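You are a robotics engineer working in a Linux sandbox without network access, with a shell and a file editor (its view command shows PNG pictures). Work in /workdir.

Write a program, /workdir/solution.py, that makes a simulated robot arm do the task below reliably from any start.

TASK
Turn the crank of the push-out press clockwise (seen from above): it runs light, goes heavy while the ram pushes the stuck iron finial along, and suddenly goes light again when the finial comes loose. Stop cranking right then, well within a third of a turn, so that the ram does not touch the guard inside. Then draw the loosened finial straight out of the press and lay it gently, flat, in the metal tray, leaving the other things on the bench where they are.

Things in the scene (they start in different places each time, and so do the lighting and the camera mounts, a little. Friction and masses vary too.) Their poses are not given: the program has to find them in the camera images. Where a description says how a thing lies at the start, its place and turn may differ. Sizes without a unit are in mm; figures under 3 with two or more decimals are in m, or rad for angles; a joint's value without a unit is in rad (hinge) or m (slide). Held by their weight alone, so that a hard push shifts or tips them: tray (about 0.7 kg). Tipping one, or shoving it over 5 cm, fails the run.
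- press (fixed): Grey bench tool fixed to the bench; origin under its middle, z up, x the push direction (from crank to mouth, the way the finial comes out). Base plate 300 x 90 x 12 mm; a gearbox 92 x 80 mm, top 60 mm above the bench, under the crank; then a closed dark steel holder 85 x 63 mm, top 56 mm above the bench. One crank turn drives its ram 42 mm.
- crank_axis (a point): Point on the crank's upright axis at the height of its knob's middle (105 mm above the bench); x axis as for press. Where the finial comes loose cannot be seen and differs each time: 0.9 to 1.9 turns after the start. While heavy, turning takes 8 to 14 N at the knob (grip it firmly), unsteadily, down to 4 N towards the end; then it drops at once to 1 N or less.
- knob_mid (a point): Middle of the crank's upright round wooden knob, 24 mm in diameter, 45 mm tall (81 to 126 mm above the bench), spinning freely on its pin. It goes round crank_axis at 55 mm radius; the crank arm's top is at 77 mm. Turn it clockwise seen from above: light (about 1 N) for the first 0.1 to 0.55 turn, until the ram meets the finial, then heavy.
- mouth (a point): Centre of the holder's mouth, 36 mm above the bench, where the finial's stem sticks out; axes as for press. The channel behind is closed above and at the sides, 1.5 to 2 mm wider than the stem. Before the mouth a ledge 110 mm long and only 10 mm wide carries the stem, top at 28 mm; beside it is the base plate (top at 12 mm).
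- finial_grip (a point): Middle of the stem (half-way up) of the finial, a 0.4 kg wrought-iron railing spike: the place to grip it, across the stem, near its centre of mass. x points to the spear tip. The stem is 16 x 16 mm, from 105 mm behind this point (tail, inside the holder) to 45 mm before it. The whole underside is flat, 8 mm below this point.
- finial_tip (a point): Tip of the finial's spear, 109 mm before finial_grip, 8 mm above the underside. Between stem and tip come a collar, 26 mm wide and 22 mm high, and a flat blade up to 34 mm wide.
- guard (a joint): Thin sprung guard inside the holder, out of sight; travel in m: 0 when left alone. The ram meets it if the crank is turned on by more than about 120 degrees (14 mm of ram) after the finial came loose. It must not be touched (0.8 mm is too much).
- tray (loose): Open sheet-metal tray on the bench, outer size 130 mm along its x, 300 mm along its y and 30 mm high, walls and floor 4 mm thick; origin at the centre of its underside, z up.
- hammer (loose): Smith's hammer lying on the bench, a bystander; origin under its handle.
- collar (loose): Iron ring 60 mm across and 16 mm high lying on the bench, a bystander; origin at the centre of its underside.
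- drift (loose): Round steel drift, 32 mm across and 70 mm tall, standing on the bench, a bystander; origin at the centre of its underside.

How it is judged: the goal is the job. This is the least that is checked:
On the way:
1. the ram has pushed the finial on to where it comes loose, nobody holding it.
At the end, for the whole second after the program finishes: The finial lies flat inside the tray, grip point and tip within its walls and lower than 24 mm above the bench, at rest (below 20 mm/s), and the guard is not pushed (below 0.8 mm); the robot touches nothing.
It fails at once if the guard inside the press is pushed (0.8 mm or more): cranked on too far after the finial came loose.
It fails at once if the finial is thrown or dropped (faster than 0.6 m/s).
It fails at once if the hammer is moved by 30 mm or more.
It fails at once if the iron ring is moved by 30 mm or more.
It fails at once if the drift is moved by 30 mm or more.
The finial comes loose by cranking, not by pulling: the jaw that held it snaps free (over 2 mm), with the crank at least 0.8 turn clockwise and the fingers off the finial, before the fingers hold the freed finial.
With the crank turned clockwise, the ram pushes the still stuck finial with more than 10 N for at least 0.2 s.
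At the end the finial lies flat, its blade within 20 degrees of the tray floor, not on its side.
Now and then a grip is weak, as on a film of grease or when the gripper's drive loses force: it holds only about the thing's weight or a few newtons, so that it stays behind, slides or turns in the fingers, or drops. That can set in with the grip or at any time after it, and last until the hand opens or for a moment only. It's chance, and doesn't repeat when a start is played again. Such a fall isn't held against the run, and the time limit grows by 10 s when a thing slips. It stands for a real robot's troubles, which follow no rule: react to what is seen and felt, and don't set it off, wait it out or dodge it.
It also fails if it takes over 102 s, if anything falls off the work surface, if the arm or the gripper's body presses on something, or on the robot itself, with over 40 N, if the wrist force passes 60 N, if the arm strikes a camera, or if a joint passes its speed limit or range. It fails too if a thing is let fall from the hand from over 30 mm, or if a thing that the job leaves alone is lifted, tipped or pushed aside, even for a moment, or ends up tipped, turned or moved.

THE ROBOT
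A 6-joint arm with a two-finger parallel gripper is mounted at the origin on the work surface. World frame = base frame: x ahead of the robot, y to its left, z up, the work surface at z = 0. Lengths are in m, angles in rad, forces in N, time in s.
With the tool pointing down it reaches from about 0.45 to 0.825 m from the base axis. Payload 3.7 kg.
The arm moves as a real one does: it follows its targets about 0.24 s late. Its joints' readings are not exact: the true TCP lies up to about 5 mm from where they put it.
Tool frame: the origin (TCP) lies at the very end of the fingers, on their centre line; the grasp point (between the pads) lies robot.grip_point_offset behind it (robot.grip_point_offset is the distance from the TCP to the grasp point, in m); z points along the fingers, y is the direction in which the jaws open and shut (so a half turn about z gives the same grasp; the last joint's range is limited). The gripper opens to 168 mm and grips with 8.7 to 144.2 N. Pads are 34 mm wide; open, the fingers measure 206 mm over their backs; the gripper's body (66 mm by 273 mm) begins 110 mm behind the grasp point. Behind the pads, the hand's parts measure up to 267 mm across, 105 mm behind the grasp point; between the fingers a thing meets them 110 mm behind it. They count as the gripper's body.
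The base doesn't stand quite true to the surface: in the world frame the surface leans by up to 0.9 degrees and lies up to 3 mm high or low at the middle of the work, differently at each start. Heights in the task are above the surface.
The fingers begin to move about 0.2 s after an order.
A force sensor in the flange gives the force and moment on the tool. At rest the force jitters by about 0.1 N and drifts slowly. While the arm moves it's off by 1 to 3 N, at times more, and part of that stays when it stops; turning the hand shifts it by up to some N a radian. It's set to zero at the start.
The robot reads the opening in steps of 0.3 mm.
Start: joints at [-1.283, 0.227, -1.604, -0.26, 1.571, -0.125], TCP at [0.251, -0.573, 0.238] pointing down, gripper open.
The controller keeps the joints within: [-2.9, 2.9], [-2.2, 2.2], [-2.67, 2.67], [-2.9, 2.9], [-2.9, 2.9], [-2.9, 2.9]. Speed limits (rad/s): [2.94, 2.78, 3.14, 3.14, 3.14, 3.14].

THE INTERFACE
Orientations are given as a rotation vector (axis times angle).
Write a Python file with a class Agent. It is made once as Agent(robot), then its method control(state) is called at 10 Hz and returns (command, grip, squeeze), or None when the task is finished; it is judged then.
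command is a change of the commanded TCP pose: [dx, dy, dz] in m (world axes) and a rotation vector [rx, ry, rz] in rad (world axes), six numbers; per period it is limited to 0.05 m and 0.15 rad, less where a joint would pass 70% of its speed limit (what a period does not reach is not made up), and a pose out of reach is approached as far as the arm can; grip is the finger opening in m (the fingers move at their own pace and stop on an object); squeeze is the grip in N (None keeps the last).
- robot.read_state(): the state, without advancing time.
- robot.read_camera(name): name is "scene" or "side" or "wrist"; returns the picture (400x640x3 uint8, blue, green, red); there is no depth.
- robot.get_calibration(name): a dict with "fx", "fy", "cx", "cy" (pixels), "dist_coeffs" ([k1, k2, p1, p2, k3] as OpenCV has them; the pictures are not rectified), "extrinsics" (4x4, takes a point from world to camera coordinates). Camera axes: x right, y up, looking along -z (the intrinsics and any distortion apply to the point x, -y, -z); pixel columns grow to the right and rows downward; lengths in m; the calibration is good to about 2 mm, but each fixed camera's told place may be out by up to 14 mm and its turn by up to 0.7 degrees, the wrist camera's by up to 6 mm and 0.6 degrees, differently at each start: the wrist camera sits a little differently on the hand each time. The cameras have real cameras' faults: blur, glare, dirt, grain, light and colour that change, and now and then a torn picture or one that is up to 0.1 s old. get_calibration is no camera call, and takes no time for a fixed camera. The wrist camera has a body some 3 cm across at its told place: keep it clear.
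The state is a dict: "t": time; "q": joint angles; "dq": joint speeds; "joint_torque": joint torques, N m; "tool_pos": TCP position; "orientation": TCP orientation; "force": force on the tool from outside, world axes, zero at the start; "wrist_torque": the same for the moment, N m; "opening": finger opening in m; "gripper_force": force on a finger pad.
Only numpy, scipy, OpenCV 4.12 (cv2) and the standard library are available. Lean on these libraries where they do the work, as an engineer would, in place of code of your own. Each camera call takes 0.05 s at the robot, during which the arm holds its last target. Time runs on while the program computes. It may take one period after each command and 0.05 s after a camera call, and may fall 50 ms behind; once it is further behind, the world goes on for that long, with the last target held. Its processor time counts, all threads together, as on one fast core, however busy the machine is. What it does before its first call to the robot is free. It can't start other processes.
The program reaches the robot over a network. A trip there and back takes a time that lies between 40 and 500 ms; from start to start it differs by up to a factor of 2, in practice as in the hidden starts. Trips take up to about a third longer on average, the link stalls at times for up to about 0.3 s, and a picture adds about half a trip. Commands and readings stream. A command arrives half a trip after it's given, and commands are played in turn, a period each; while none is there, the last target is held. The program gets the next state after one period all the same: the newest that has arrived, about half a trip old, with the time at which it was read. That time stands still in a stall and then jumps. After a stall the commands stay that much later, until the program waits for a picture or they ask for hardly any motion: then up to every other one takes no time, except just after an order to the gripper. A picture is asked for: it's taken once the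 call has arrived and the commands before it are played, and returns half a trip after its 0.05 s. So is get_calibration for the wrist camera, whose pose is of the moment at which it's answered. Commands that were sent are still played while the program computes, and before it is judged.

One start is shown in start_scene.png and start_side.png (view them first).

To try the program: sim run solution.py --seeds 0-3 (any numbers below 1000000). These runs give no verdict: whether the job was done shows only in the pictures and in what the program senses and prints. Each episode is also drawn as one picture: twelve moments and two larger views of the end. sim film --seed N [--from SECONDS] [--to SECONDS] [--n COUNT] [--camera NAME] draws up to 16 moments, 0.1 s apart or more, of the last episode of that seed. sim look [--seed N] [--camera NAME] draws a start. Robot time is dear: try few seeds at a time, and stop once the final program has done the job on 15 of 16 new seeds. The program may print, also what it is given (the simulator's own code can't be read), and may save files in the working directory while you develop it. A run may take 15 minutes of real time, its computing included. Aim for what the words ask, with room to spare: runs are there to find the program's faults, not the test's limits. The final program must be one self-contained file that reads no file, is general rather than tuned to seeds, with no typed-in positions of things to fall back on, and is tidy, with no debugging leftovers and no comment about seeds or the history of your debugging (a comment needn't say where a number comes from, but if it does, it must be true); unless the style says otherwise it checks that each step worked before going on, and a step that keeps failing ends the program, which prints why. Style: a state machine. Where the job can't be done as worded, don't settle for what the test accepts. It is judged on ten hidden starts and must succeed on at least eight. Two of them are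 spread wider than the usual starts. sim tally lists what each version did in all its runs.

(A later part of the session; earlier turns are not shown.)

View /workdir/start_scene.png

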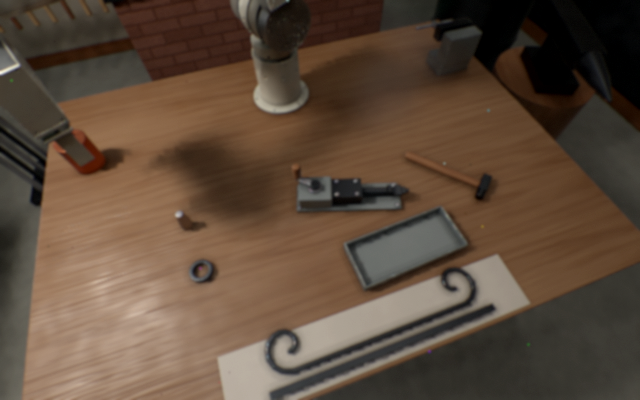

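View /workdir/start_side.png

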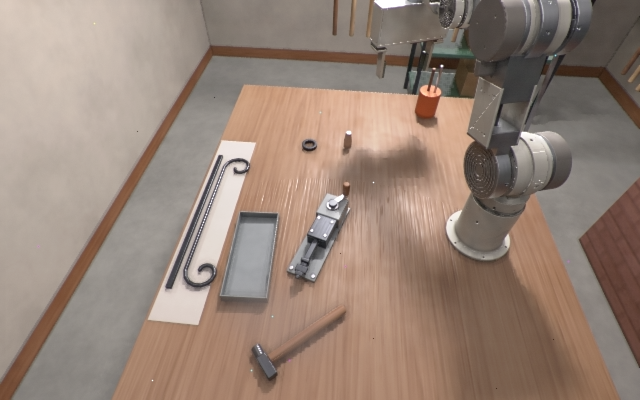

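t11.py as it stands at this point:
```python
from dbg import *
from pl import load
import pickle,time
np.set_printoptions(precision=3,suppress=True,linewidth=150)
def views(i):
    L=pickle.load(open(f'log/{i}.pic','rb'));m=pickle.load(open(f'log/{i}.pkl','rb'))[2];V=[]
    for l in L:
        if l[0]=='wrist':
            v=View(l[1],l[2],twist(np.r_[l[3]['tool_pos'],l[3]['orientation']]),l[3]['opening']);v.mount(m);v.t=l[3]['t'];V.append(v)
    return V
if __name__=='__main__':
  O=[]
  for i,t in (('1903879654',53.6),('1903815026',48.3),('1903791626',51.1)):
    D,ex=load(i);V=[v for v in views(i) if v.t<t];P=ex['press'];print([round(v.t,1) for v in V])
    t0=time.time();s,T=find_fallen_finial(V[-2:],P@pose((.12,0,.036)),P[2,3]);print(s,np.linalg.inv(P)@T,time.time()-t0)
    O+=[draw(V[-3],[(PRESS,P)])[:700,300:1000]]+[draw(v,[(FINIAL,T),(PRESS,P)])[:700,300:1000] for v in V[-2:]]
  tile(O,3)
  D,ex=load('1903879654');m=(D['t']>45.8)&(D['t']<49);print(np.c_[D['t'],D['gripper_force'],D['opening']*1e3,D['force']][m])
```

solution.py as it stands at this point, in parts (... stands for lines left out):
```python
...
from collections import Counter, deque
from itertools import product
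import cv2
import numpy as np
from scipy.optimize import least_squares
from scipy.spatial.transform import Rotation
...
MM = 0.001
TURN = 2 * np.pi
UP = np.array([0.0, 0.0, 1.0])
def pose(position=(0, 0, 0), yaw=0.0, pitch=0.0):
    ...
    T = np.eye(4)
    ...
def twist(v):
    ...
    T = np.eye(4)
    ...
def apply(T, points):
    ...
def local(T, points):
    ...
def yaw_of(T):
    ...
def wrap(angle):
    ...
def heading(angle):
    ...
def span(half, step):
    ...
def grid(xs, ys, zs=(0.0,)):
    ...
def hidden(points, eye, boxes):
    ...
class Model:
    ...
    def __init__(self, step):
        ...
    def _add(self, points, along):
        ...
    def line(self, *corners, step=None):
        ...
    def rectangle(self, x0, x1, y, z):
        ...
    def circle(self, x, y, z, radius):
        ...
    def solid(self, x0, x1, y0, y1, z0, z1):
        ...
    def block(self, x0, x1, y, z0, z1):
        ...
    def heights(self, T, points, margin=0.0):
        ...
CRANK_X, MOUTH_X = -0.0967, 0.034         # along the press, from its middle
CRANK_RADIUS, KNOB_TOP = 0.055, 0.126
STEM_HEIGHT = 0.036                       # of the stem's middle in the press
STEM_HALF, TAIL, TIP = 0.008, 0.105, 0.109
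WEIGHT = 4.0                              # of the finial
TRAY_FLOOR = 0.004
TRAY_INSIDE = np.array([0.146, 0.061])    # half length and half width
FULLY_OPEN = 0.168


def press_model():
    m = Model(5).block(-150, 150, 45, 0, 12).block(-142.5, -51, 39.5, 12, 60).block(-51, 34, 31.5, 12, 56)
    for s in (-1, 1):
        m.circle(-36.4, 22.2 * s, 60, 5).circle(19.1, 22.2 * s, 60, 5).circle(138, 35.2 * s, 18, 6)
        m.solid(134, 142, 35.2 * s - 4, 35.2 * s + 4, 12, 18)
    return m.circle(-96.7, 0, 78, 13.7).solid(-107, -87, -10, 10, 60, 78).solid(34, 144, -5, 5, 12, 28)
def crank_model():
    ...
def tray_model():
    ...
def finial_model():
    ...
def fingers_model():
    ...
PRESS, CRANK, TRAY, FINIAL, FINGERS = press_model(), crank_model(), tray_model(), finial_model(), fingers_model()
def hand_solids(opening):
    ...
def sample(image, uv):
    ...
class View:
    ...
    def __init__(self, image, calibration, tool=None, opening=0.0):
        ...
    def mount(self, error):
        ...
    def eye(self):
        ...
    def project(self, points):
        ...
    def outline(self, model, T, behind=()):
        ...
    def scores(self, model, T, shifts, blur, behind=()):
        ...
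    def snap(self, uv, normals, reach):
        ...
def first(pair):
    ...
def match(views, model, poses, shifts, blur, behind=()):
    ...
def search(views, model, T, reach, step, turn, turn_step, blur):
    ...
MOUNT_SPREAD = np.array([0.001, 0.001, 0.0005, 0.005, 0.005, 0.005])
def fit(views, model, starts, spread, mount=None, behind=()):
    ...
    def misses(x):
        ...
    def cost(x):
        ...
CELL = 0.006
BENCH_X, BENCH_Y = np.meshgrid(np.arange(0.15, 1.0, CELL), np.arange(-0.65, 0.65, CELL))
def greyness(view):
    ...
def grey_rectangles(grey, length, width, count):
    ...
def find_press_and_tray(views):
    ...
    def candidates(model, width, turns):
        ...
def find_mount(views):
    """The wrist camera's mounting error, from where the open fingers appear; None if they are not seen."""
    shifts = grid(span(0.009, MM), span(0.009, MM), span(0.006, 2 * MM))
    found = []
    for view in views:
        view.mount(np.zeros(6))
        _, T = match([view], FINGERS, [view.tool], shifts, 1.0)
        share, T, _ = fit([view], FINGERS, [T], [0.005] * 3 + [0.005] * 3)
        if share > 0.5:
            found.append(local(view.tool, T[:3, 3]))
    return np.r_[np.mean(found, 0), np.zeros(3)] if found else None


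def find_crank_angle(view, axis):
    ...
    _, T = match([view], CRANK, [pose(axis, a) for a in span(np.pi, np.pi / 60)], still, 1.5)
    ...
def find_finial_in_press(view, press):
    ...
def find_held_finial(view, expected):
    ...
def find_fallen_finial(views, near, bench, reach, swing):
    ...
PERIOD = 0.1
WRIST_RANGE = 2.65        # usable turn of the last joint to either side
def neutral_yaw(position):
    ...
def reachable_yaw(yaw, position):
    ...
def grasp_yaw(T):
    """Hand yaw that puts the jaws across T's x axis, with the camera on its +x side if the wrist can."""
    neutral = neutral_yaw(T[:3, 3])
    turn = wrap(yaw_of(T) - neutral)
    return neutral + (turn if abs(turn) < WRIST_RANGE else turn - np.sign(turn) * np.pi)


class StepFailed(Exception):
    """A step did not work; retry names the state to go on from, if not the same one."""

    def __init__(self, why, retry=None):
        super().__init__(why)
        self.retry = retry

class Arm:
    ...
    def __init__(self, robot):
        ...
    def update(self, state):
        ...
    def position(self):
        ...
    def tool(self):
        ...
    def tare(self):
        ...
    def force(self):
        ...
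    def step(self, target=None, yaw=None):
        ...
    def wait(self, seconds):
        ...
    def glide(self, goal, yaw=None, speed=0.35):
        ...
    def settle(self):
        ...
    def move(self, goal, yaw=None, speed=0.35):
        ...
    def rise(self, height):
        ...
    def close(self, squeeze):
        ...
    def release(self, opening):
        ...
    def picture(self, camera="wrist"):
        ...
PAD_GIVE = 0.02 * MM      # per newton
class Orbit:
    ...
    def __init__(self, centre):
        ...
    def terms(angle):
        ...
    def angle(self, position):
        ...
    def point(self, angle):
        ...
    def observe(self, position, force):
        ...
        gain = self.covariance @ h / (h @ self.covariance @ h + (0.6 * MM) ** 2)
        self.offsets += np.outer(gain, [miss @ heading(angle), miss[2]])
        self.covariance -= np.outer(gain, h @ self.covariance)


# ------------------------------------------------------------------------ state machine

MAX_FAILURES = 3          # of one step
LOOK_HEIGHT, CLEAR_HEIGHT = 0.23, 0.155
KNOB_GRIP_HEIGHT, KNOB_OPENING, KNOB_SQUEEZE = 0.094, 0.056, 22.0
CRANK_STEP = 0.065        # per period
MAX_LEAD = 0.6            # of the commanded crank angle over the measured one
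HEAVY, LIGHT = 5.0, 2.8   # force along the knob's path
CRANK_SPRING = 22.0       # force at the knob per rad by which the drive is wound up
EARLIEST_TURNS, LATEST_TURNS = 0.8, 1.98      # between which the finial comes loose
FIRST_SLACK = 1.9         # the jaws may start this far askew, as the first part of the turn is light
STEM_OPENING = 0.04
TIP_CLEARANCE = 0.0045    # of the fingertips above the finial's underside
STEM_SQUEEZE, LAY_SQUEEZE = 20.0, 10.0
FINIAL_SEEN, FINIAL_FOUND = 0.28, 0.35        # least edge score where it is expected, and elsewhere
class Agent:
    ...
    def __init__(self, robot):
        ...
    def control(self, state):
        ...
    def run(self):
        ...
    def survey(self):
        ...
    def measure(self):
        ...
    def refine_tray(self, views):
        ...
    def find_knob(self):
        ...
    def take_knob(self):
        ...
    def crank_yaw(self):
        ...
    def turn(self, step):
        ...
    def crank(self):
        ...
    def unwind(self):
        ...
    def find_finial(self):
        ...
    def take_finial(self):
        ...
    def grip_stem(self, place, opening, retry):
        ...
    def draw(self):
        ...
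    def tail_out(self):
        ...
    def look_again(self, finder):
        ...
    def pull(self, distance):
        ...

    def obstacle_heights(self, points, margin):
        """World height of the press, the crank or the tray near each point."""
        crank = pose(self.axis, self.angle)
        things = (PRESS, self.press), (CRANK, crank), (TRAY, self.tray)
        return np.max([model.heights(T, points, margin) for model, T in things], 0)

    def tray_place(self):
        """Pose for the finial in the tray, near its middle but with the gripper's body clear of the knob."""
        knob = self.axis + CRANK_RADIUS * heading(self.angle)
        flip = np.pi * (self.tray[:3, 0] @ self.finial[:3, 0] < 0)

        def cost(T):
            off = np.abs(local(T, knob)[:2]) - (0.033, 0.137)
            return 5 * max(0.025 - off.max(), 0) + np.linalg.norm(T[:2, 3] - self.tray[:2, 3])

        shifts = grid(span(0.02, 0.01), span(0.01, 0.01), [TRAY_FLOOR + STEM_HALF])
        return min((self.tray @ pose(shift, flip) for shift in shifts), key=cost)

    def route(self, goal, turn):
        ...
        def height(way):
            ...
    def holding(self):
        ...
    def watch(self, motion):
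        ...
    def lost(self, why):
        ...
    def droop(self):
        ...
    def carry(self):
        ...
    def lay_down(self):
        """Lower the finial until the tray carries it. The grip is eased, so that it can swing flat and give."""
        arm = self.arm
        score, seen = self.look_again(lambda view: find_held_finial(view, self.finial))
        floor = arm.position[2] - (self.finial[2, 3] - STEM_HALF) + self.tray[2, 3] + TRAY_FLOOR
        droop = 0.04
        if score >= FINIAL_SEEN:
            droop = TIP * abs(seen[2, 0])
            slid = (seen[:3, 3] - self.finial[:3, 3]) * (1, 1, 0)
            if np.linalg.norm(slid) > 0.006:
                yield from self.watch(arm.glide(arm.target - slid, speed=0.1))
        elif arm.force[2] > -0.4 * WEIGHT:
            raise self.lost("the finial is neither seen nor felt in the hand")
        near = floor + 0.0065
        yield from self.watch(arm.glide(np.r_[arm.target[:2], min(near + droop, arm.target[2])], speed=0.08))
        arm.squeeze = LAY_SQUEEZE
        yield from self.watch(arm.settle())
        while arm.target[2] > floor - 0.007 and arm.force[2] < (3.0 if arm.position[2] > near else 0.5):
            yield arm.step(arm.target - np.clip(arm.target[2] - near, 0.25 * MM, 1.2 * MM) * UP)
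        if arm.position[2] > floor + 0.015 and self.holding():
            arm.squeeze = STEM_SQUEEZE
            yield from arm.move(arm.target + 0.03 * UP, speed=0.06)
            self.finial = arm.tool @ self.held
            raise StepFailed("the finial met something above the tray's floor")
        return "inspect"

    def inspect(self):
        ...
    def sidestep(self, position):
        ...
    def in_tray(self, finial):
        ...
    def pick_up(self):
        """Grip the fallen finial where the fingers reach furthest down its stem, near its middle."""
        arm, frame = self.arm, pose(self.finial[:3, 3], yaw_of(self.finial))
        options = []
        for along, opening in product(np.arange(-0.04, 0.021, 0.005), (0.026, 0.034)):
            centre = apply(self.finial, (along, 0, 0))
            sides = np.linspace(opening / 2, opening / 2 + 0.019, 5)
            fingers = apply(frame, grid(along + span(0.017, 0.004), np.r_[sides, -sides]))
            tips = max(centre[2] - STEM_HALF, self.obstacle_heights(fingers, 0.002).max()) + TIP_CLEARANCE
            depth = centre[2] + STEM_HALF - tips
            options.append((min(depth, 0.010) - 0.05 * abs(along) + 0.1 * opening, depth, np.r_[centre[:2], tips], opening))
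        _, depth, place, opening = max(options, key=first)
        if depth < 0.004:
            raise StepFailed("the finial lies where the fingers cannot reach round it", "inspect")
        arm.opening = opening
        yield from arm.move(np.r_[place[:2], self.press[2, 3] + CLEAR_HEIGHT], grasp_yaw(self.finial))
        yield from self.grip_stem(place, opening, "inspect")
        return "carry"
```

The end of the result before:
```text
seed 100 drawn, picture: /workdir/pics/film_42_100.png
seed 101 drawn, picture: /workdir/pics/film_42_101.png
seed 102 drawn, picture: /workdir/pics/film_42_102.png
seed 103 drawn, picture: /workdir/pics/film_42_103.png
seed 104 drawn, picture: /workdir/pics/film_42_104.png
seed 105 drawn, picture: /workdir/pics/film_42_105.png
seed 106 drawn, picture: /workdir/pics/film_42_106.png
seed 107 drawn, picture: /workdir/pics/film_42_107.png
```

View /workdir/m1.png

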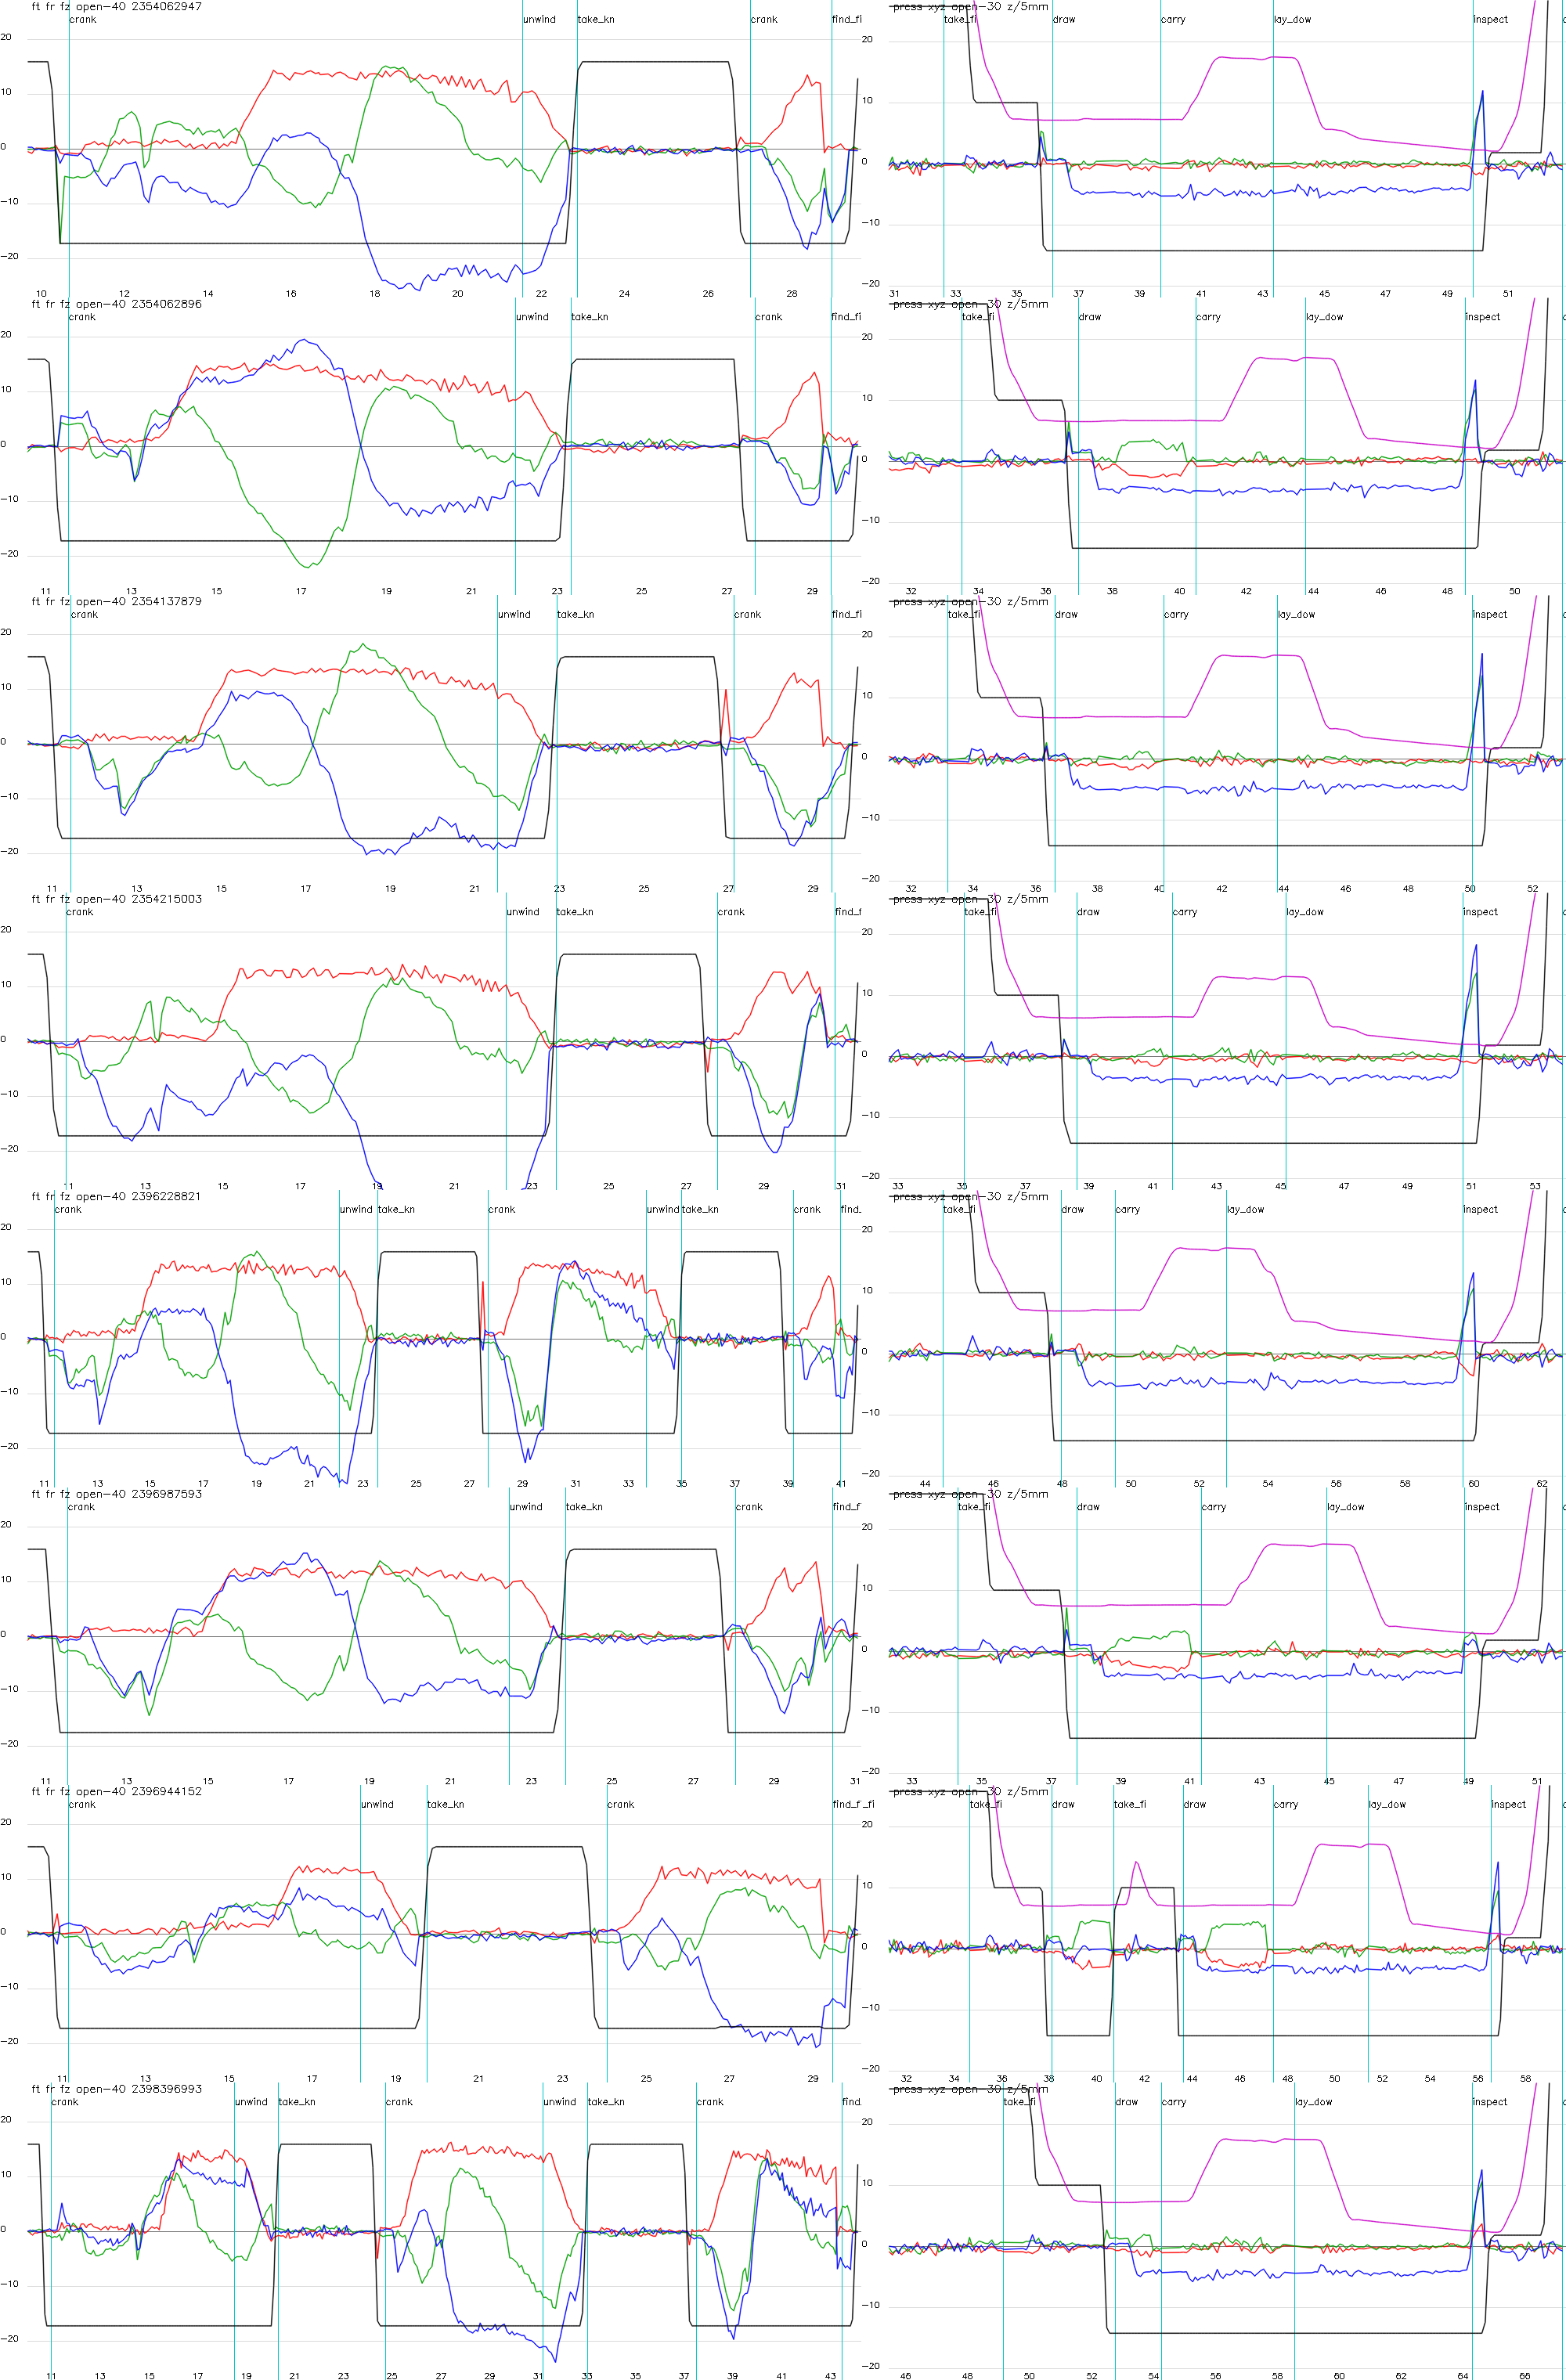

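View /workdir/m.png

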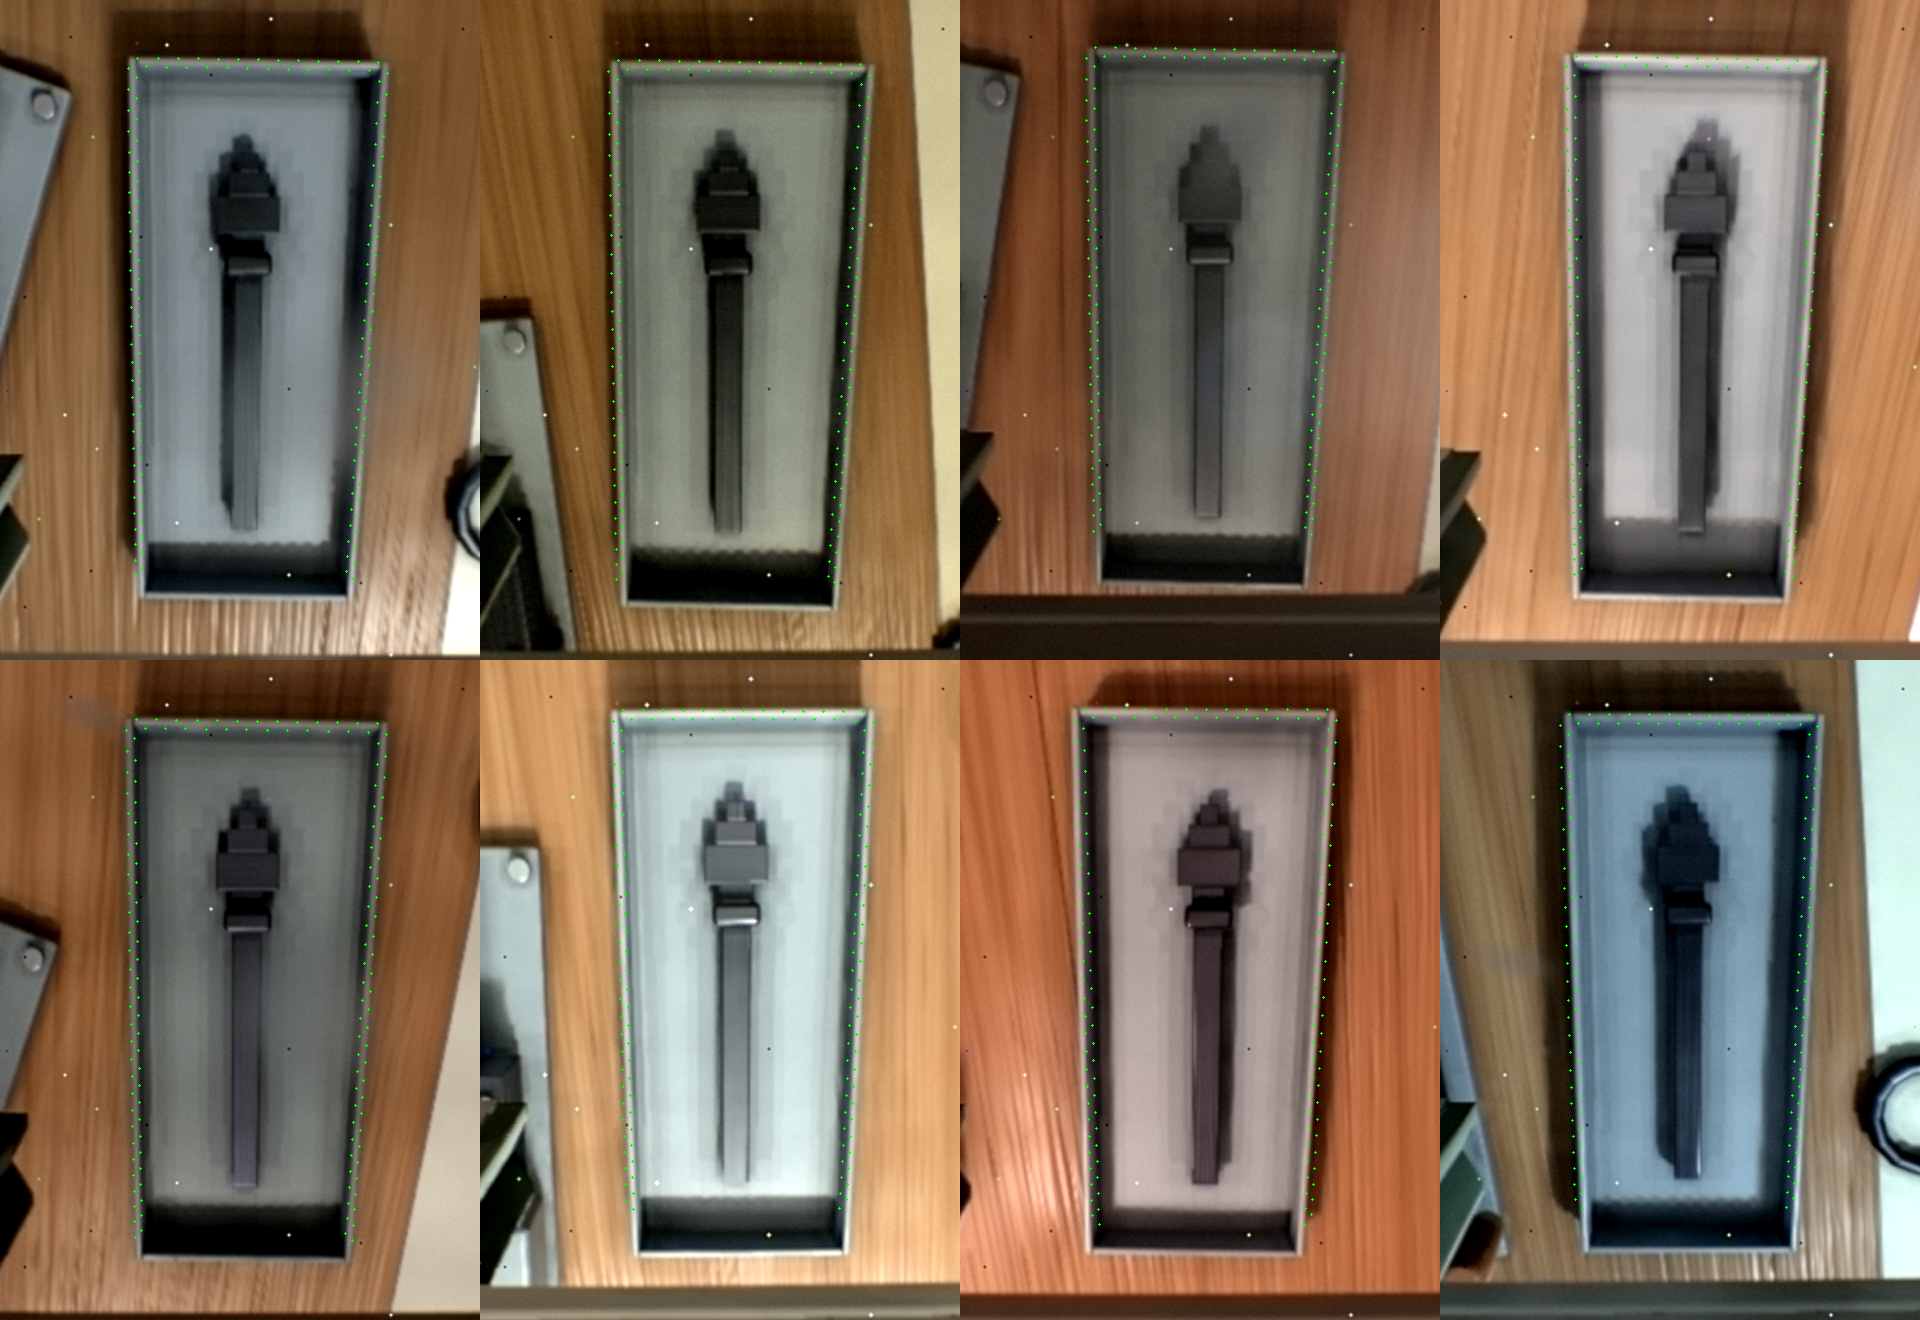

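```bash
cd /workdir; python3 - <<'E'
exec(open('ed.py').read())
rep("grid(span(0.009, MM), span(0.009, MM), span(0.006, 2 * MM))","grid(span(0.01, MM), span(0.01, MM), span(0.01, 2 * MM))")
rep("[0.005] * 3 + [0.005] * 3","[0.005] * 6")
between("        near = floor + 0.0065","        if arm.position[2] > floor + 0.015",'''        # The quick part ends where the fingertips would still clear the finial if it fell now.
        yield from self.watch(arm.glide(np.r_[arm.target[:2], min(floor + 0.016 + droop, arm.target[2])], speed=0.08))
        arm.squeeze = LAY_SQUEEZE
        yield from self.watch(arm.settle())
        while self.holding() and arm.target[2] > floor - 0.007:
            if arm.force[2] > (3.0 if arm.position[2] > floor + 0.007 else 0.5):
                break
            step = np.interp(arm.target[2] - floor, (0.005, 0.008, 0.016, 0.03), (0.25, 0.6, 0.8, 1.5)) * MM
            yield arm.step(arm.target - step * UP)
''')
between("    def tray_place","    def route",'''    def knob_crowding(self, T):
        """How far the knob is inside a safe margin round the gripper's body, with the hand low down at T."""
        knob = self.axis + CRANK_RADIUS * heading(self.angle)
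        return max(0.025 - (np.abs(local(T, knob)[:2]) - BODY_HALF).max(), 0)

    def tray_place(self):
        """Pose for the finial in the tray, near its middle but with the gripper's body clear of the knob."""
        flip = np.pi * (self.tray[:3, 0] @ self.finial[:3, 0] < 0)
        shifts = grid(span(0.02, 0.01), span(0.01, 0.01), [TRAY_FLOOR + STEM_HALF])
        return min((self.tray @ pose(shift, flip) for shift in shifts),
                   key=lambda T: 5 * self.knob_crowding(T) + np.linalg.norm(T[:2, 3] - self.tray[:2, 3]))

''')
rep("FULLY_OPEN = 0.168\n","FULLY_OPEN = 0.168\nBODY_HALF = np.array([0.033, 0.137])      # of the gripper's body, along the tool's x and y\n")
between("            tips = max(centre[2]","        _, depth, place",'''            ground = self.obstacle_heights(fingers, 0.002).max()
            tips = max(centre[2] - STEM_HALF, ground) + TIP_CLEARANCE
            depth = centre[2] + STEM_HALF - tips
            crowding = self.knob_crowding(frame @ pose((along, 0, 0)))
            merit = min(depth, 0.010) - 0.05 * abs(along) + 0.1 * opening - 0.1 * crowding
            options.append((merit, depth, np.r_[centre[:2], tips], opening))
''')
rep("MAX_FAILURES = 3 ","MAX_FAILURES = 4 ")
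rep('''retry names the state to go on from, if not the same one."""''','''retry names the state to go on from if not the same one, or is "stop"."""''')
save()
E
sed -n '/^# -* state machine/,$p' solution.py; awk 'length>120{print FILENAME": "FNR": "length}' solution.py
```

```text
# ------------------------------------------------------------------------ state machine

MAX_FAILURES = 4          # of one step
LOOK_HEIGHT, CLEAR_HEIGHT = 0.23, 0.155
KNOB_GRIP_HEIGHT, KNOB_OPENING, KNOB_SQUEEZE = 0.094, 0.056, 22.0
CRANK_STEP = 0.065        # per period
MAX_LEAD = 0.6            # of the commanded crank angle over the measured one
HEAVY, LIGHT = 5.0, 2.8   # force along the knob's path
CRANK_SPRING = 22.0       # force at the knob per rad by which the drive is wound up
EARLIEST_TURNS, LATEST_TURNS = 0.8, 1.98      # between which the finial comes loose
FIRST_SLACK = 1.9         # the jaws may start this far askew, as the first part of the turn is light
STEM_OPENING = 0.04
TIP_CLEARANCE = 0.0045    # of the fingertips above the finial's underside
STEM_SQUEEZE, LAY_SQUEEZE = 20.0, 10.0
FINIAL_SEEN, FINIAL_FOUND = 0.28, 0.35        # least edge score where it is expected, and elsewhere


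class Agent:
    """Each state is a generator method that yields commands and returns the next state's name.

    survey > measure > take_knob > crank (> unwind > take_knob whenever the wrist's range runs out)
    > find_finial > take_finial > draw > carry > lay_down > inspect > done.
    A knob that slipped is found again by find_knob, a finial that fell by inspect and pick_up.
    """

    def __init__(self, robot):
        self.arm = Arm(robot)
        self.name = "survey"
        self.failures = Counter()
        self.heavy_angle = np.inf     # furthest crank angle at which it was felt to be heavy
        self.machine = self.run()

    def control(self, state):
        self.arm.update(state)
        return next(self.machine, None)

    def run(self):
        self.arm.tare()
        self.home = self.arm.target, self.arm.yaw
        while self.name != "done":
            try:
                self.name = yield from getattr(self, self.name)()
            except StepFailed as failure:
                self.failures[self.name] += 1
                print(f"{self.name} failed: {failure}")
                if self.failures[self.name] >= MAX_FAILURES or failure.retry == "stop":
                    print(f"Stopping: the job is not done, because {failure}.")
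                    return
                self.name = failure.retry or self.name
        print("The finial lies in the tray.")

    # Finding things

    def survey(self):
        if self.failures:
            yield from self.arm.move(*self.home)
        views = [self.arm.picture("side"), self.arm.picture("scene")]
        (press_score, self.press), (tray_score, self.tray) = find_press_and_tray(views)
        yield self.arm.step()
        if press_score < 0.35 or tray_score < 0.55:
            raise StepFailed("the fixed cameras do not show the press and the tray")
        return "measure"

    def measure(self):
        """Look at the press from two opposite hand yaws, which also calibrates the wrist camera."""
        arm, above = self.arm, apply(self.press, (0, 0, LOOK_HEIGHT))
        views = []
        for turn in (np.pi, 0):
            yield from arm.move(above, reachable_yaw(yaw_of(self.press) + turn, above))
            views.append(arm.picture())
            arm.tare()
        mount = find_mount(views)
        if mount is None:
            raise StepFailed("the wrist camera does not show the fingers")
        starts = []
        for view in views:
            view.mount(mount)
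            _, T = search([view], PRESS, self.press, 0.04, 0.004, 0.09, 0.03, 2.0)
            starts.append(search([view], PRESS, T, 0.004, MM, 0.02, 0.01, 0.8)[1])
        share, press, arm.mount = fit(views, PRESS, starts, [0.01, 0.01, 0.005, 0.004, 0.004, 0.03], mount)
        if share < 0.5:
            raise StepFailed("the wrist camera does not show the press", "survey" if self.failures["measure"] else None)
        self.tray = pose(press[:3, 3] - self.press[:3, 3]) @ self.tray
        self.press = press
        self.refine_tray(views)
        self.axis = apply(press, (CRANK_X, 0, 0))
        self.orbit = Orbit(self.axis + KNOB_GRIP_HEIGHT * UP)
        score, self.angle = find_crank_angle(views[0], self.axis)
        if score < 0.25:
            raise StepFailed("the crank is not seen")
        self.start_angle = self.angle
        return "take_knob"

    def refine_tray(self, views):
        score, tray = search(views, TRAY, self.tray, 0.016, 0.002, 0.06, 0.015, 1.0)
        if score > 0.3:
            self.tray = tray

    # Cranking

    def find_knob(self):
        arm = self.arm
        if arm.target[2] > self.axis[2] + KNOB_GRIP_HEIGHT - 0.01:
            yield from arm.release(FULLY_OPEN)      # leaves room for the crank to spring back
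        yield from arm.rise(self.axis[2] + CLEAR_HEIGHT)
        arm.opening = FULLY_OPEN
        yield from arm.move(self.axis + 0.2 * UP - 0.04 * heading(arm.yaw))
        score, angle = find_crank_angle(arm.picture(), self.axis)
        if score < 0.25:
            raise StepFailed("the crank is not seen")
        self.angle += wrap(angle - self.angle)
        return "take_knob"

    def take_knob(self):
        """Grip with the jaws along the knob's path and the wrist wound back as far as that allows.

        The jaws then push the knob directly, and any force across the path is capped by friction.
        """
        arm, knob = self.arm, self.orbit.point(self.angle)
        limit = neutral_yaw(knob) + WRIST_RANGE + FIRST_SLACK * (self.start_angle - self.angle < 0.1)
        self.yaw_offset = np.pi * np.floor((limit - self.angle) / np.pi)
        arm.opening = KNOB_OPENING
        if arm.target[2] > self.axis[2] + KNOB_TOP:
            yield from arm.glide(np.r_[knob[:2], self.axis[2] + CLEAR_HEIGHT], self.crank_yaw())
            yield from arm.move(knob, speed=0.1)
            yield from arm.wait(0.2)
        else:
            yield from arm.move(knob, self.crank_yaw())
        if np.linalg.norm(arm.force) < 2.5:
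            arm.tare()
        if not 0.020 < (yield from arm.close(KNOB_SQUEEZE)) < 0.026:
            raise StepFailed("the fingers did not close on the knob", "find_knob")
        return "crank"

    def crank_yaw(self):
        return min(self.angle + self.yaw_offset, neutral_yaw(self.orbit.point(self.angle)) + WRIST_RANGE)

    def turn(self, step):
        """Command to turn crank and hand clockwise by step."""
        self.angle -= step
        return self.arm.step(self.orbit.point(self.angle), self.crank_yaw())

    def crank(self):
        """Turn until the crank goes light or the wrist's range is used up."""
        arm, orbit = self.arm, self.orbit
        reached, step, loads, engaged = self.angle, 0.0, [0.0] * 5, False
        for _ in range(200):
            wrist_left = arm.yaw - neutral_yaw(arm.target) + WRIST_RANGE
            if arm.fresh:
                force = arm.force
                if not 0.019 < arm.state["opening"] < 0.027:
                    raise StepFailed("the knob slipped", "find_knob")
                if np.linalg.norm(force) > 45:
                    raise StepFailed("the crank binds", "find_knob")
                orbit.observe(arm.position, force)
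                reached = self.angle + wrap(orbit.angle(arm.position) - self.angle)
                turns = (self.start_angle - reached) / TURN
                loads.append(force @ heading(reached + np.pi / 2))
                light = max(LIGHT, 0.42 * np.median(loads[-8:-3]))
                if min(loads[-3:]) > (light if engaged else HEAVY):
                    engaged, self.heavy_angle = True, min(reached, self.heavy_angle)
                if turns > EARLIEST_TURNS and np.isinf(self.heavy_angle):
                    raise StepFailed("the crank never went heavy", "stop")
                # After a new grip the crank is light until it is back where it was last heavy.
                due_heavy = turns > EARLIEST_TURNS and (engaged or (len(loads) > 8 and reached < self.heavy_angle - 0.1))
                if (due_heavy and max(loads[-3:]) < light) or turns > LATEST_TURNS:
                    return "find_finial"
                if wrist_left < 0.02 and reached - self.angle < 0.12 and not (due_heavy and loads[-1] < light):
                    self.wound_up = max(np.mean(loads[-3:]), 0) / CRANK_SPRING
                    return "unwind"
            step = np.clip(min(step + 0.02, MAX_LEAD - (reached - self.angle), 0.6 * wrist_left), 0, CRANK_STEP)
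            yield self.turn(step)
        raise StepFailed("the crank does not move", "find_knob")

    def unwind(self):
        """Let the springy drive relax before letting go, so that the knob stays between the fingers."""
        periods = int(self.wound_up / CRANK_STEP) + 1
        for _ in range(periods):
            yield self.turn(-self.wound_up / periods)
        yield from self.arm.release(KNOB_OPENING)
        return "take_knob"

    # Drawing the finial out

    def find_finial(self):
        arm = self.arm
        yield from arm.release(KNOB_OPENING)
        yield from arm.rise(self.press[2, 3] + CLEAR_HEIGHT)
        yield from arm.move(apply(self.press, (0.105, 0, CLEAR_HEIGHT)), grasp_yaw(self.press))
        view = arm.picture()
        _, press = search([view], PRESS, self.press, 0.003, MM, 0.0, 0.01, 0.8)
        lying = [(FINIAL, self.press @ pose((0.11, 0, STEM_HEIGHT)))]
        share, press, _ = fit([view], PRESS, [press], [0.002, 0.002, 0.002, 0.001, 0.001, 0.002], behind=lying)
        if share > 0.5:
            self.press = press
        score, self.finial = find_finial_in_press(view, self.press)
        if score < FINIAL_SEEN:
            self.finial = self.press @ pose((0.14, 0, STEM_HEIGHT))
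            raise StepFailed("the finial is not seen on the ledge", "inspect")
        return "take_finial"

    def take_finial(self):
        """Grip on the press's centre line, which sets the finial straight."""
        self.finial = self.press @ pose((local(self.press, self.finial[:3, 3])[0], 0, STEM_HEIGHT))
        yield from self.grip_stem(self.finial[:3, 3] + (TIP_CLEARANCE - STEM_HALF) * UP, STEM_OPENING, "find_finial")
        return "draw"

    def grip_stem(self, place, opening, retry):
        arm = self.arm
        arm.opening = opening
        yield from arm.glide(place + 0.04 * UP, grasp_yaw(self.finial), speed=0.2)
        yield from arm.move(place, speed=0.06)
        yield from arm.wait(0.2)
        arm.tare()
        if not 0.012 < (yield from arm.close(STEM_SQUEEZE)) < 0.0195:
            yield from arm.release(opening)
            raise StepFailed("the fingers did not close on the stem", retry)
        self.held = np.linalg.inv(arm.tool) @ self.finial

    def draw(self):
        """Pull the finial out, with a look while the channel still holds its tail and one when it is clear."""
        arm = self.arm
        yield arm.step(arm.target + 0.7 * MM * UP)      # takes the weight off the ledge
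        for tail_goal in (-0.012, 0.007, 0.007):
            distance = tail_goal - self.tail_out()
            if distance < 0.003:
                continue
            yield from self.pull(distance)
            expected = arm.tool @ self.held
            score, self.finial = self.look_again(lambda view: find_finial_in_press(view, self.press))
            if score < FINIAL_SEEN:
                self.finial = expected
                raise StepFailed("the finial left the ledge", "inspect")
            if abs(local(expected, self.finial[:3, 3])[0]) > 0.004 and self.tail_out() < -0.003:
                yield from arm.release(STEM_OPENING)
                raise StepFailed("the finial slid in the fingers", "take_finial")
            self.held = np.linalg.inv(arm.tool) @ self.finial
        if self.tail_out() < 0.003:
            raise StepFailed("the finial's tail is not out of the holder")
        return "carry"

    def tail_out(self):
        return local(self.press, self.finial[:3, 3])[0] - TAIL - MOUTH_X

    def look_again(self, finder):
        """Run a finial finder on a wrist picture, and on a second one in case the first was torn."""
        found = finder(self.arm.picture())
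        return found if found[0] >= FINIAL_SEEN else finder(self.arm.picture())

    def pull(self, distance):
        """Move along the press, giving way sideways and upwards to the channel."""
        arm, along, sideways = self.arm, self.press[:3, 0], self.press[:3, 1]
        strain = arm.position + arm.force * PAD_GIVE - arm.target
        yield arm.step(arm.target + (strain @ sideways) * sideways)
        step = 0.0
        while distance > 0:
            drag = -arm.force @ along
            across = arm.force + drag * along
            if drag > min(12 + np.linalg.norm(across), 25):
                yield from arm.release(STEM_OPENING)
                raise StepFailed("the finial is still stuck", "find_knob")
            step = min(step + 0.4 * MM, 3 * MM, distance)
            distance -= step
            yield arm.step(arm.target + step * along + np.clip(across + WEIGHT / 2 * UP, -15, 15) * 0.004 * MM)
        yield from arm.settle()

    # Laying it in the tray

    def obstacle_heights(self, points, margin):
        """World height of the press, the crank or the tray near each point."""
        crank = pose(self.axis, self.angle)
        things = (PRESS, self.press), (CRANK, crank), (TRAY, self.tray)
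        return np.max([model.heights(T, points, margin) for model, T in things], 0)

    def knob_crowding(self, T):
        """How far the knob is inside a safe margin round the gripper's body, with the hand low down at T."""
        knob = self.axis + CRANK_RADIUS * heading(self.angle)
        return max(0.025 - (np.abs(local(T, knob)[:2]) - BODY_HALF).max(), 0)

    def tray_place(self):
        """Pose for the finial in the tray, near its middle but with the gripper's body clear of the knob."""
        flip = np.pi * (self.tray[:3, 0] @ self.finial[:3, 0] < 0)
        shifts = grid(span(0.02, 0.01), span(0.01, 0.01), [TRAY_FLOOR + STEM_HALF])
        return min((self.tray @ pose(shift, flip) for shift in shifts),
                   key=lambda T: 5 * self.knob_crowding(T) + np.linalg.norm(T[:2, 3] - self.tray[:2, 3]))

    def route(self, goal, turn):
        """Waypoints to the goal and the height for the finial's underside: the lower of two ways."""
        start, yaw = self.finial[:3, 3], yaw_of(self.finial)
        aside = start + self.press[:3, 1] * ((goal - start) @ self.press[:3, 1])

        def height(way):
            ends = [apply(pose(start + (way[0] - start) * s, yaw + turn * s), [(-TAIL, 0, 0), (TIP, 0, 0)])
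                    for s in np.linspace(0, 1, 12)]
            ends += [ends[-1] + (goal - way[0]) * s for s in np.linspace(0, 1, 12)]
            swept = np.concatenate([np.linspace(tail, tip, 15) for tail, tip in ends])
            outside_holder = np.linalg.norm(swept - apply(self.press, (MOUTH_X, 0, STEM_HEIGHT)), axis=1) > 0.03
            return max(self.obstacle_heights(swept[outside_holder], 0.015).max() + 0.022, self.press[2, 3] + 0.06)

        way = min(([goal], [aside, goal]), key=height)
        return way, height(way)

    def holding(self):
        return self.arm.state["opening"] > 0.011

    def watch(self, motion):
        """Run a motion with the finial in the hand, and break it off if the fingers lose it."""
        for command in motion:
            yield command
            self.finial = self.arm.tool @ self.held
            if self.arm.force[2] < -0.6 * WEIGHT:
                self.last_felt = self.finial
            if not self.holding():
                raise self.lost("the finial slipped out of the fingers")

    def lost(self, why):
        self.finial = self.last_felt
        return StepFailed(why, "inspect")

    def droop(self):
        """How far the lower end of the finial hangs below the underside at the grip point."""
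        return TIP * abs(self.finial[2, 0])

    def carry(self):
        arm = self.arm
        self.last_felt = self.finial
        place = self.tray_place()
        turn = wrap(yaw_of(place) - yaw_of(self.finial))
        way, height = self.route(place[:3, 3], turn)
        lift = max(height + STEM_HALF + self.droop() - self.finial[2, 3], 0.015)
        start = arm.target
        for command in self.watch(arm.glide(start + lift * UP, speed=0.06)):
            yield command
            if arm.force[2] < -3 * WEIGHT:
                yield from arm.move(start, speed=0.06)
                raise self.lost("the finial is caught")
        yaw = arm.yaw + turn
        offset = apply(pose(yaw=turn), arm.position - self.finial[:3, 3])
        for point in way:
            yield from self.watch(arm.glide(np.r_[(point + offset)[:2], arm.target[2]], yaw, speed=0.16))
        yield from self.watch(arm.settle())
        return "lay_down"

    def lay_down(self):
        """Lower the finial until the tray carries it. The grip is eased, so that it can swing flat and give."""
        arm = self.arm
        score, seen = self.look_again(lambda view: find_held_finial(view, self.finial))
        floor = arm.position[2] - (self.finial[2, 3] - STEM_HALF) + self.tray[2, 3] + TRAY_FLOOR
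        droop = 0.04
        if score >= FINIAL_SEEN:
            droop = TIP * abs(seen[2, 0])
            slid = (seen[:3, 3] - self.finial[:3, 3]) * (1, 1, 0)
            if np.linalg.norm(slid) > 0.006:
                yield from self.watch(arm.glide(arm.target - slid, speed=0.1))
        elif arm.force[2] > -0.4 * WEIGHT:
            raise self.lost("the finial is neither seen nor felt in the hand")
        # The quick part ends where the fingertips would still clear the finial if it fell now.
        yield from self.watch(arm.glide(np.r_[arm.target[:2], min(floor + 0.016 + droop, arm.target[2])], speed=0.08))
        arm.squeeze = LAY_SQUEEZE
        yield from self.watch(arm.settle())
        while self.holding() and arm.target[2] > floor - 0.007:
            if arm.force[2] > (3.0 if arm.position[2] > floor + 0.007 else 0.5):
                break
            step = np.interp(arm.target[2] - floor, (0.005, 0.008, 0.016, 0.03), (0.25, 0.6, 0.8, 1.5)) * MM
            yield arm.step(arm.target - step * UP)
        if arm.position[2] > floor + 0.015 and self.holding():
            arm.squeeze = STEM_SQUEEZE
            yield from arm.move(arm.target + 0.03 * UP, speed=0.06)
            self.finial = arm.tool @ self.held
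            raise StepFailed("the finial met something above the tray's floor")
        return "inspect"

    def inspect(self):
        """Let go, and see from above where the finial lies."""
        arm = self.arm
        yield from arm.release(0.032)
        yield from arm.glide(arm.target + 0.025 * UP, speed=0.06)
        yield from arm.rise(self.press[2, 3] + CLEAR_HEIGHT)
        arm.opening = FULLY_OPEN
        wider = self.failures["inspect"]
        above = np.r_[self.finial[:2, 3], self.press[2, 3] + 0.2 + 0.05 * wider] + 0.02 * (wider - 0.5) * heading(arm.yaw)
        yield from arm.move(above)
        views = [arm.picture()]
        self.refine_tray(views)
        flat = pose((*self.finial[:2, 3], self.tray[2, 3] + TRAY_FLOOR + STEM_HALF), yaw_of(self.finial))
        _, found = search(views, FINIAL, flat, 0.03, 0.002, 0.09, 0.03, 1.5)
        score, found = search(views, FINIAL, found, 0.002, MM, 0.02, 0.01, 0.8)
        if score > FINIAL_FOUND and self.in_tray(found):
            return "done"
        yield from arm.move(above + 0.08 * self.sidestep(above))
        views.append(arm.picture())
        score, found = find_fallen_finial(views, self.finial, self.press[2, 3], 0.11 + 0.04 * wider, 0.9 + 0.45 * wider)
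        if score < FINIAL_FOUND:
            raise StepFailed("the finial is not seen")
        self.finial = found
        tail = local(self.press, apply(found, (-TAIL, 0, 0))) - (MOUTH_X, 0, STEM_HEIGHT)
        if tail[0] < 0.002 and abs(tail[1]) < 0.01 and abs(tail[2]) < 0.02:
            return "find_finial"
        return "done" if self.in_tray(found) else "pick_up"

    def sidestep(self, position):
        """Direction across the hand, towards the middle of the arm's reach, for a second view."""
        across = heading(self.arm.yaw + np.pi / 2)
        return min((across, -across), key=lambda d: abs(np.linalg.norm((position + 0.08 * d)[:2]) - 0.62))

    def in_tray(self, finial):
        ends = local(self.tray, apply(finial, [(-TAIL, 0, 0), (TIP, 0, 0)]))
        return (np.abs(ends[:, :2]) < TRAY_INSIDE).all() and (ends[:, 2] < 0.024).all()

    def pick_up(self):
        """Grip the fallen finial where the fingers reach furthest down its stem, near its middle."""
        arm, frame = self.arm, pose(self.finial[:3, 3], yaw_of(self.finial))
        options = []
        for along, opening in product(np.arange(-0.04, 0.021, 0.005), (0.026, 0.034)):
            centre = apply(self.finial, (along, 0, 0))
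            sides = np.linspace(opening / 2, opening / 2 + 0.019, 5)
            fingers = apply(frame, grid(along + span(0.017, 0.004), np.r_[sides, -sides]))
            ground = self.obstacle_heights(fingers, 0.002).max()
            tips = max(centre[2] - STEM_HALF, ground) + TIP_CLEARANCE
            depth = centre[2] + STEM_HALF - tips
            crowding = self.knob_crowding(frame @ pose((along, 0, 0)))
            merit = min(depth, 0.010) - 0.05 * abs(along) + 0.1 * opening - 0.1 * crowding
            options.append((merit, depth, np.r_[centre[:2], tips], opening))
        _, depth, place, opening = max(options, key=first)
        if depth < 0.004:
            raise StepFailed("the finial lies where the fingers cannot reach round it", "inspect")
        arm.opening = opening
        yield from arm.move(np.r_[place[:2], self.press[2, 3] + CLEAR_HEIGHT], grasp_yaw(self.finial))
        yield from self.grip_stem(place, opening, "inspect")
        return "carry"
solution.py: 170: 121
solution.py: 788: 121
solution.py: 1004: 122
```

```bash
cd /workdir; cat > t16.py <<'E'
from t11 import *
import glob
for f in sorted(glob.glob('log/2[1-4]*.pkl')):
    i=f[4:-4];D,ex=load(i);P=ex['press'];V=views(i);t=D['t'][D['name']=='take_finial'][0];v=min(V,key=lambda v:abs(v.t-t))
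    s,T=find_finial_in_press(v,P);s0,T0=find_finial_in_press(V[1],P)
    print(i,'T %.2f'%((ex['start_angle']-ex['heavy_angle'])/TURN),'x0 %.0f x %.0f'%(local(P,T0[:3,3])[0]*1e3,local(P,T[:3,3])[0]*1e3),'minq3 %.2f'%D['q'][:,2].min(),'q6 %.2f %.2f'%(D['q'][:,5].min(),D['q'][:,5].max()))
D,ex=load('2215071851');P=ex['press']
for v in views('2215071851'):
    if 58<v.t<63: s,T=find_finial_in_press(v,P);print('tipped',s,local(P,T[:3,3]))
E
python3 t16.py
```

```text
2109314344 T 1.02 x0 64 x 107 minq3 -2.26 q6 -2.64 2.66
2109366433 T 1.67 x0 70 x 135 minq3 -2.38 q6 -2.65 2.67
2109418138 T 1.54 x0 68 x 133 minq3 -2.39 q6 -2.65 2.68
2109419918 T 0.99 x0 66 x 101 minq3 -2.33 q6 -2.65 2.40
2215071851 T 1.66 x0 69 x 134 minq3 -2.38 q6 -2.65 2.68
2215081875 T 1.00 x0 66 x 102 minq3 -2.33 q6 -2.65 2.40
2215149851 T 1.02 x0 64 x 106 minq3 -2.26 q6 -2.64 2.66
2215149906 T 1.52 x0 68 x 129 minq3 -2.39 q6 -2.65 2.66
2354062896 T 1.06 x0 66 x 113 minq3 -2.23 q6 -2.63 2.66
2354062947 T 1.11 x0 71 x 116 minq3 -2.43 q6 -2.66 2.63
2354137879 T 1.07 x0 69 x 114 minq3 -2.47 q6 -2.66 2.62
2354215003 T 1.27 x0 71 x 122 minq3 -2.53 q6 -2.66 2.62
2396228821 T 1.56 x0 67 x 129 minq3 -2.49 q6 -2.67 2.65
2396944152 T 1.06 x0 71 x 107 minq3 -2.53 q6 -1.92 2.66
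2396987593 T 1.17 x0 67 x 109 minq3 -2.44 q6 -2.66 2.63
2398396993 T 1.67 x0 67 x 134 minq3 -2.25 q6 -2.00 2.69
tipped 0.43022539755801065 [ 0.147 -0.     0.036]
tipped 0.3580098341445583 [ 0.151 -0.001  0.036]
```

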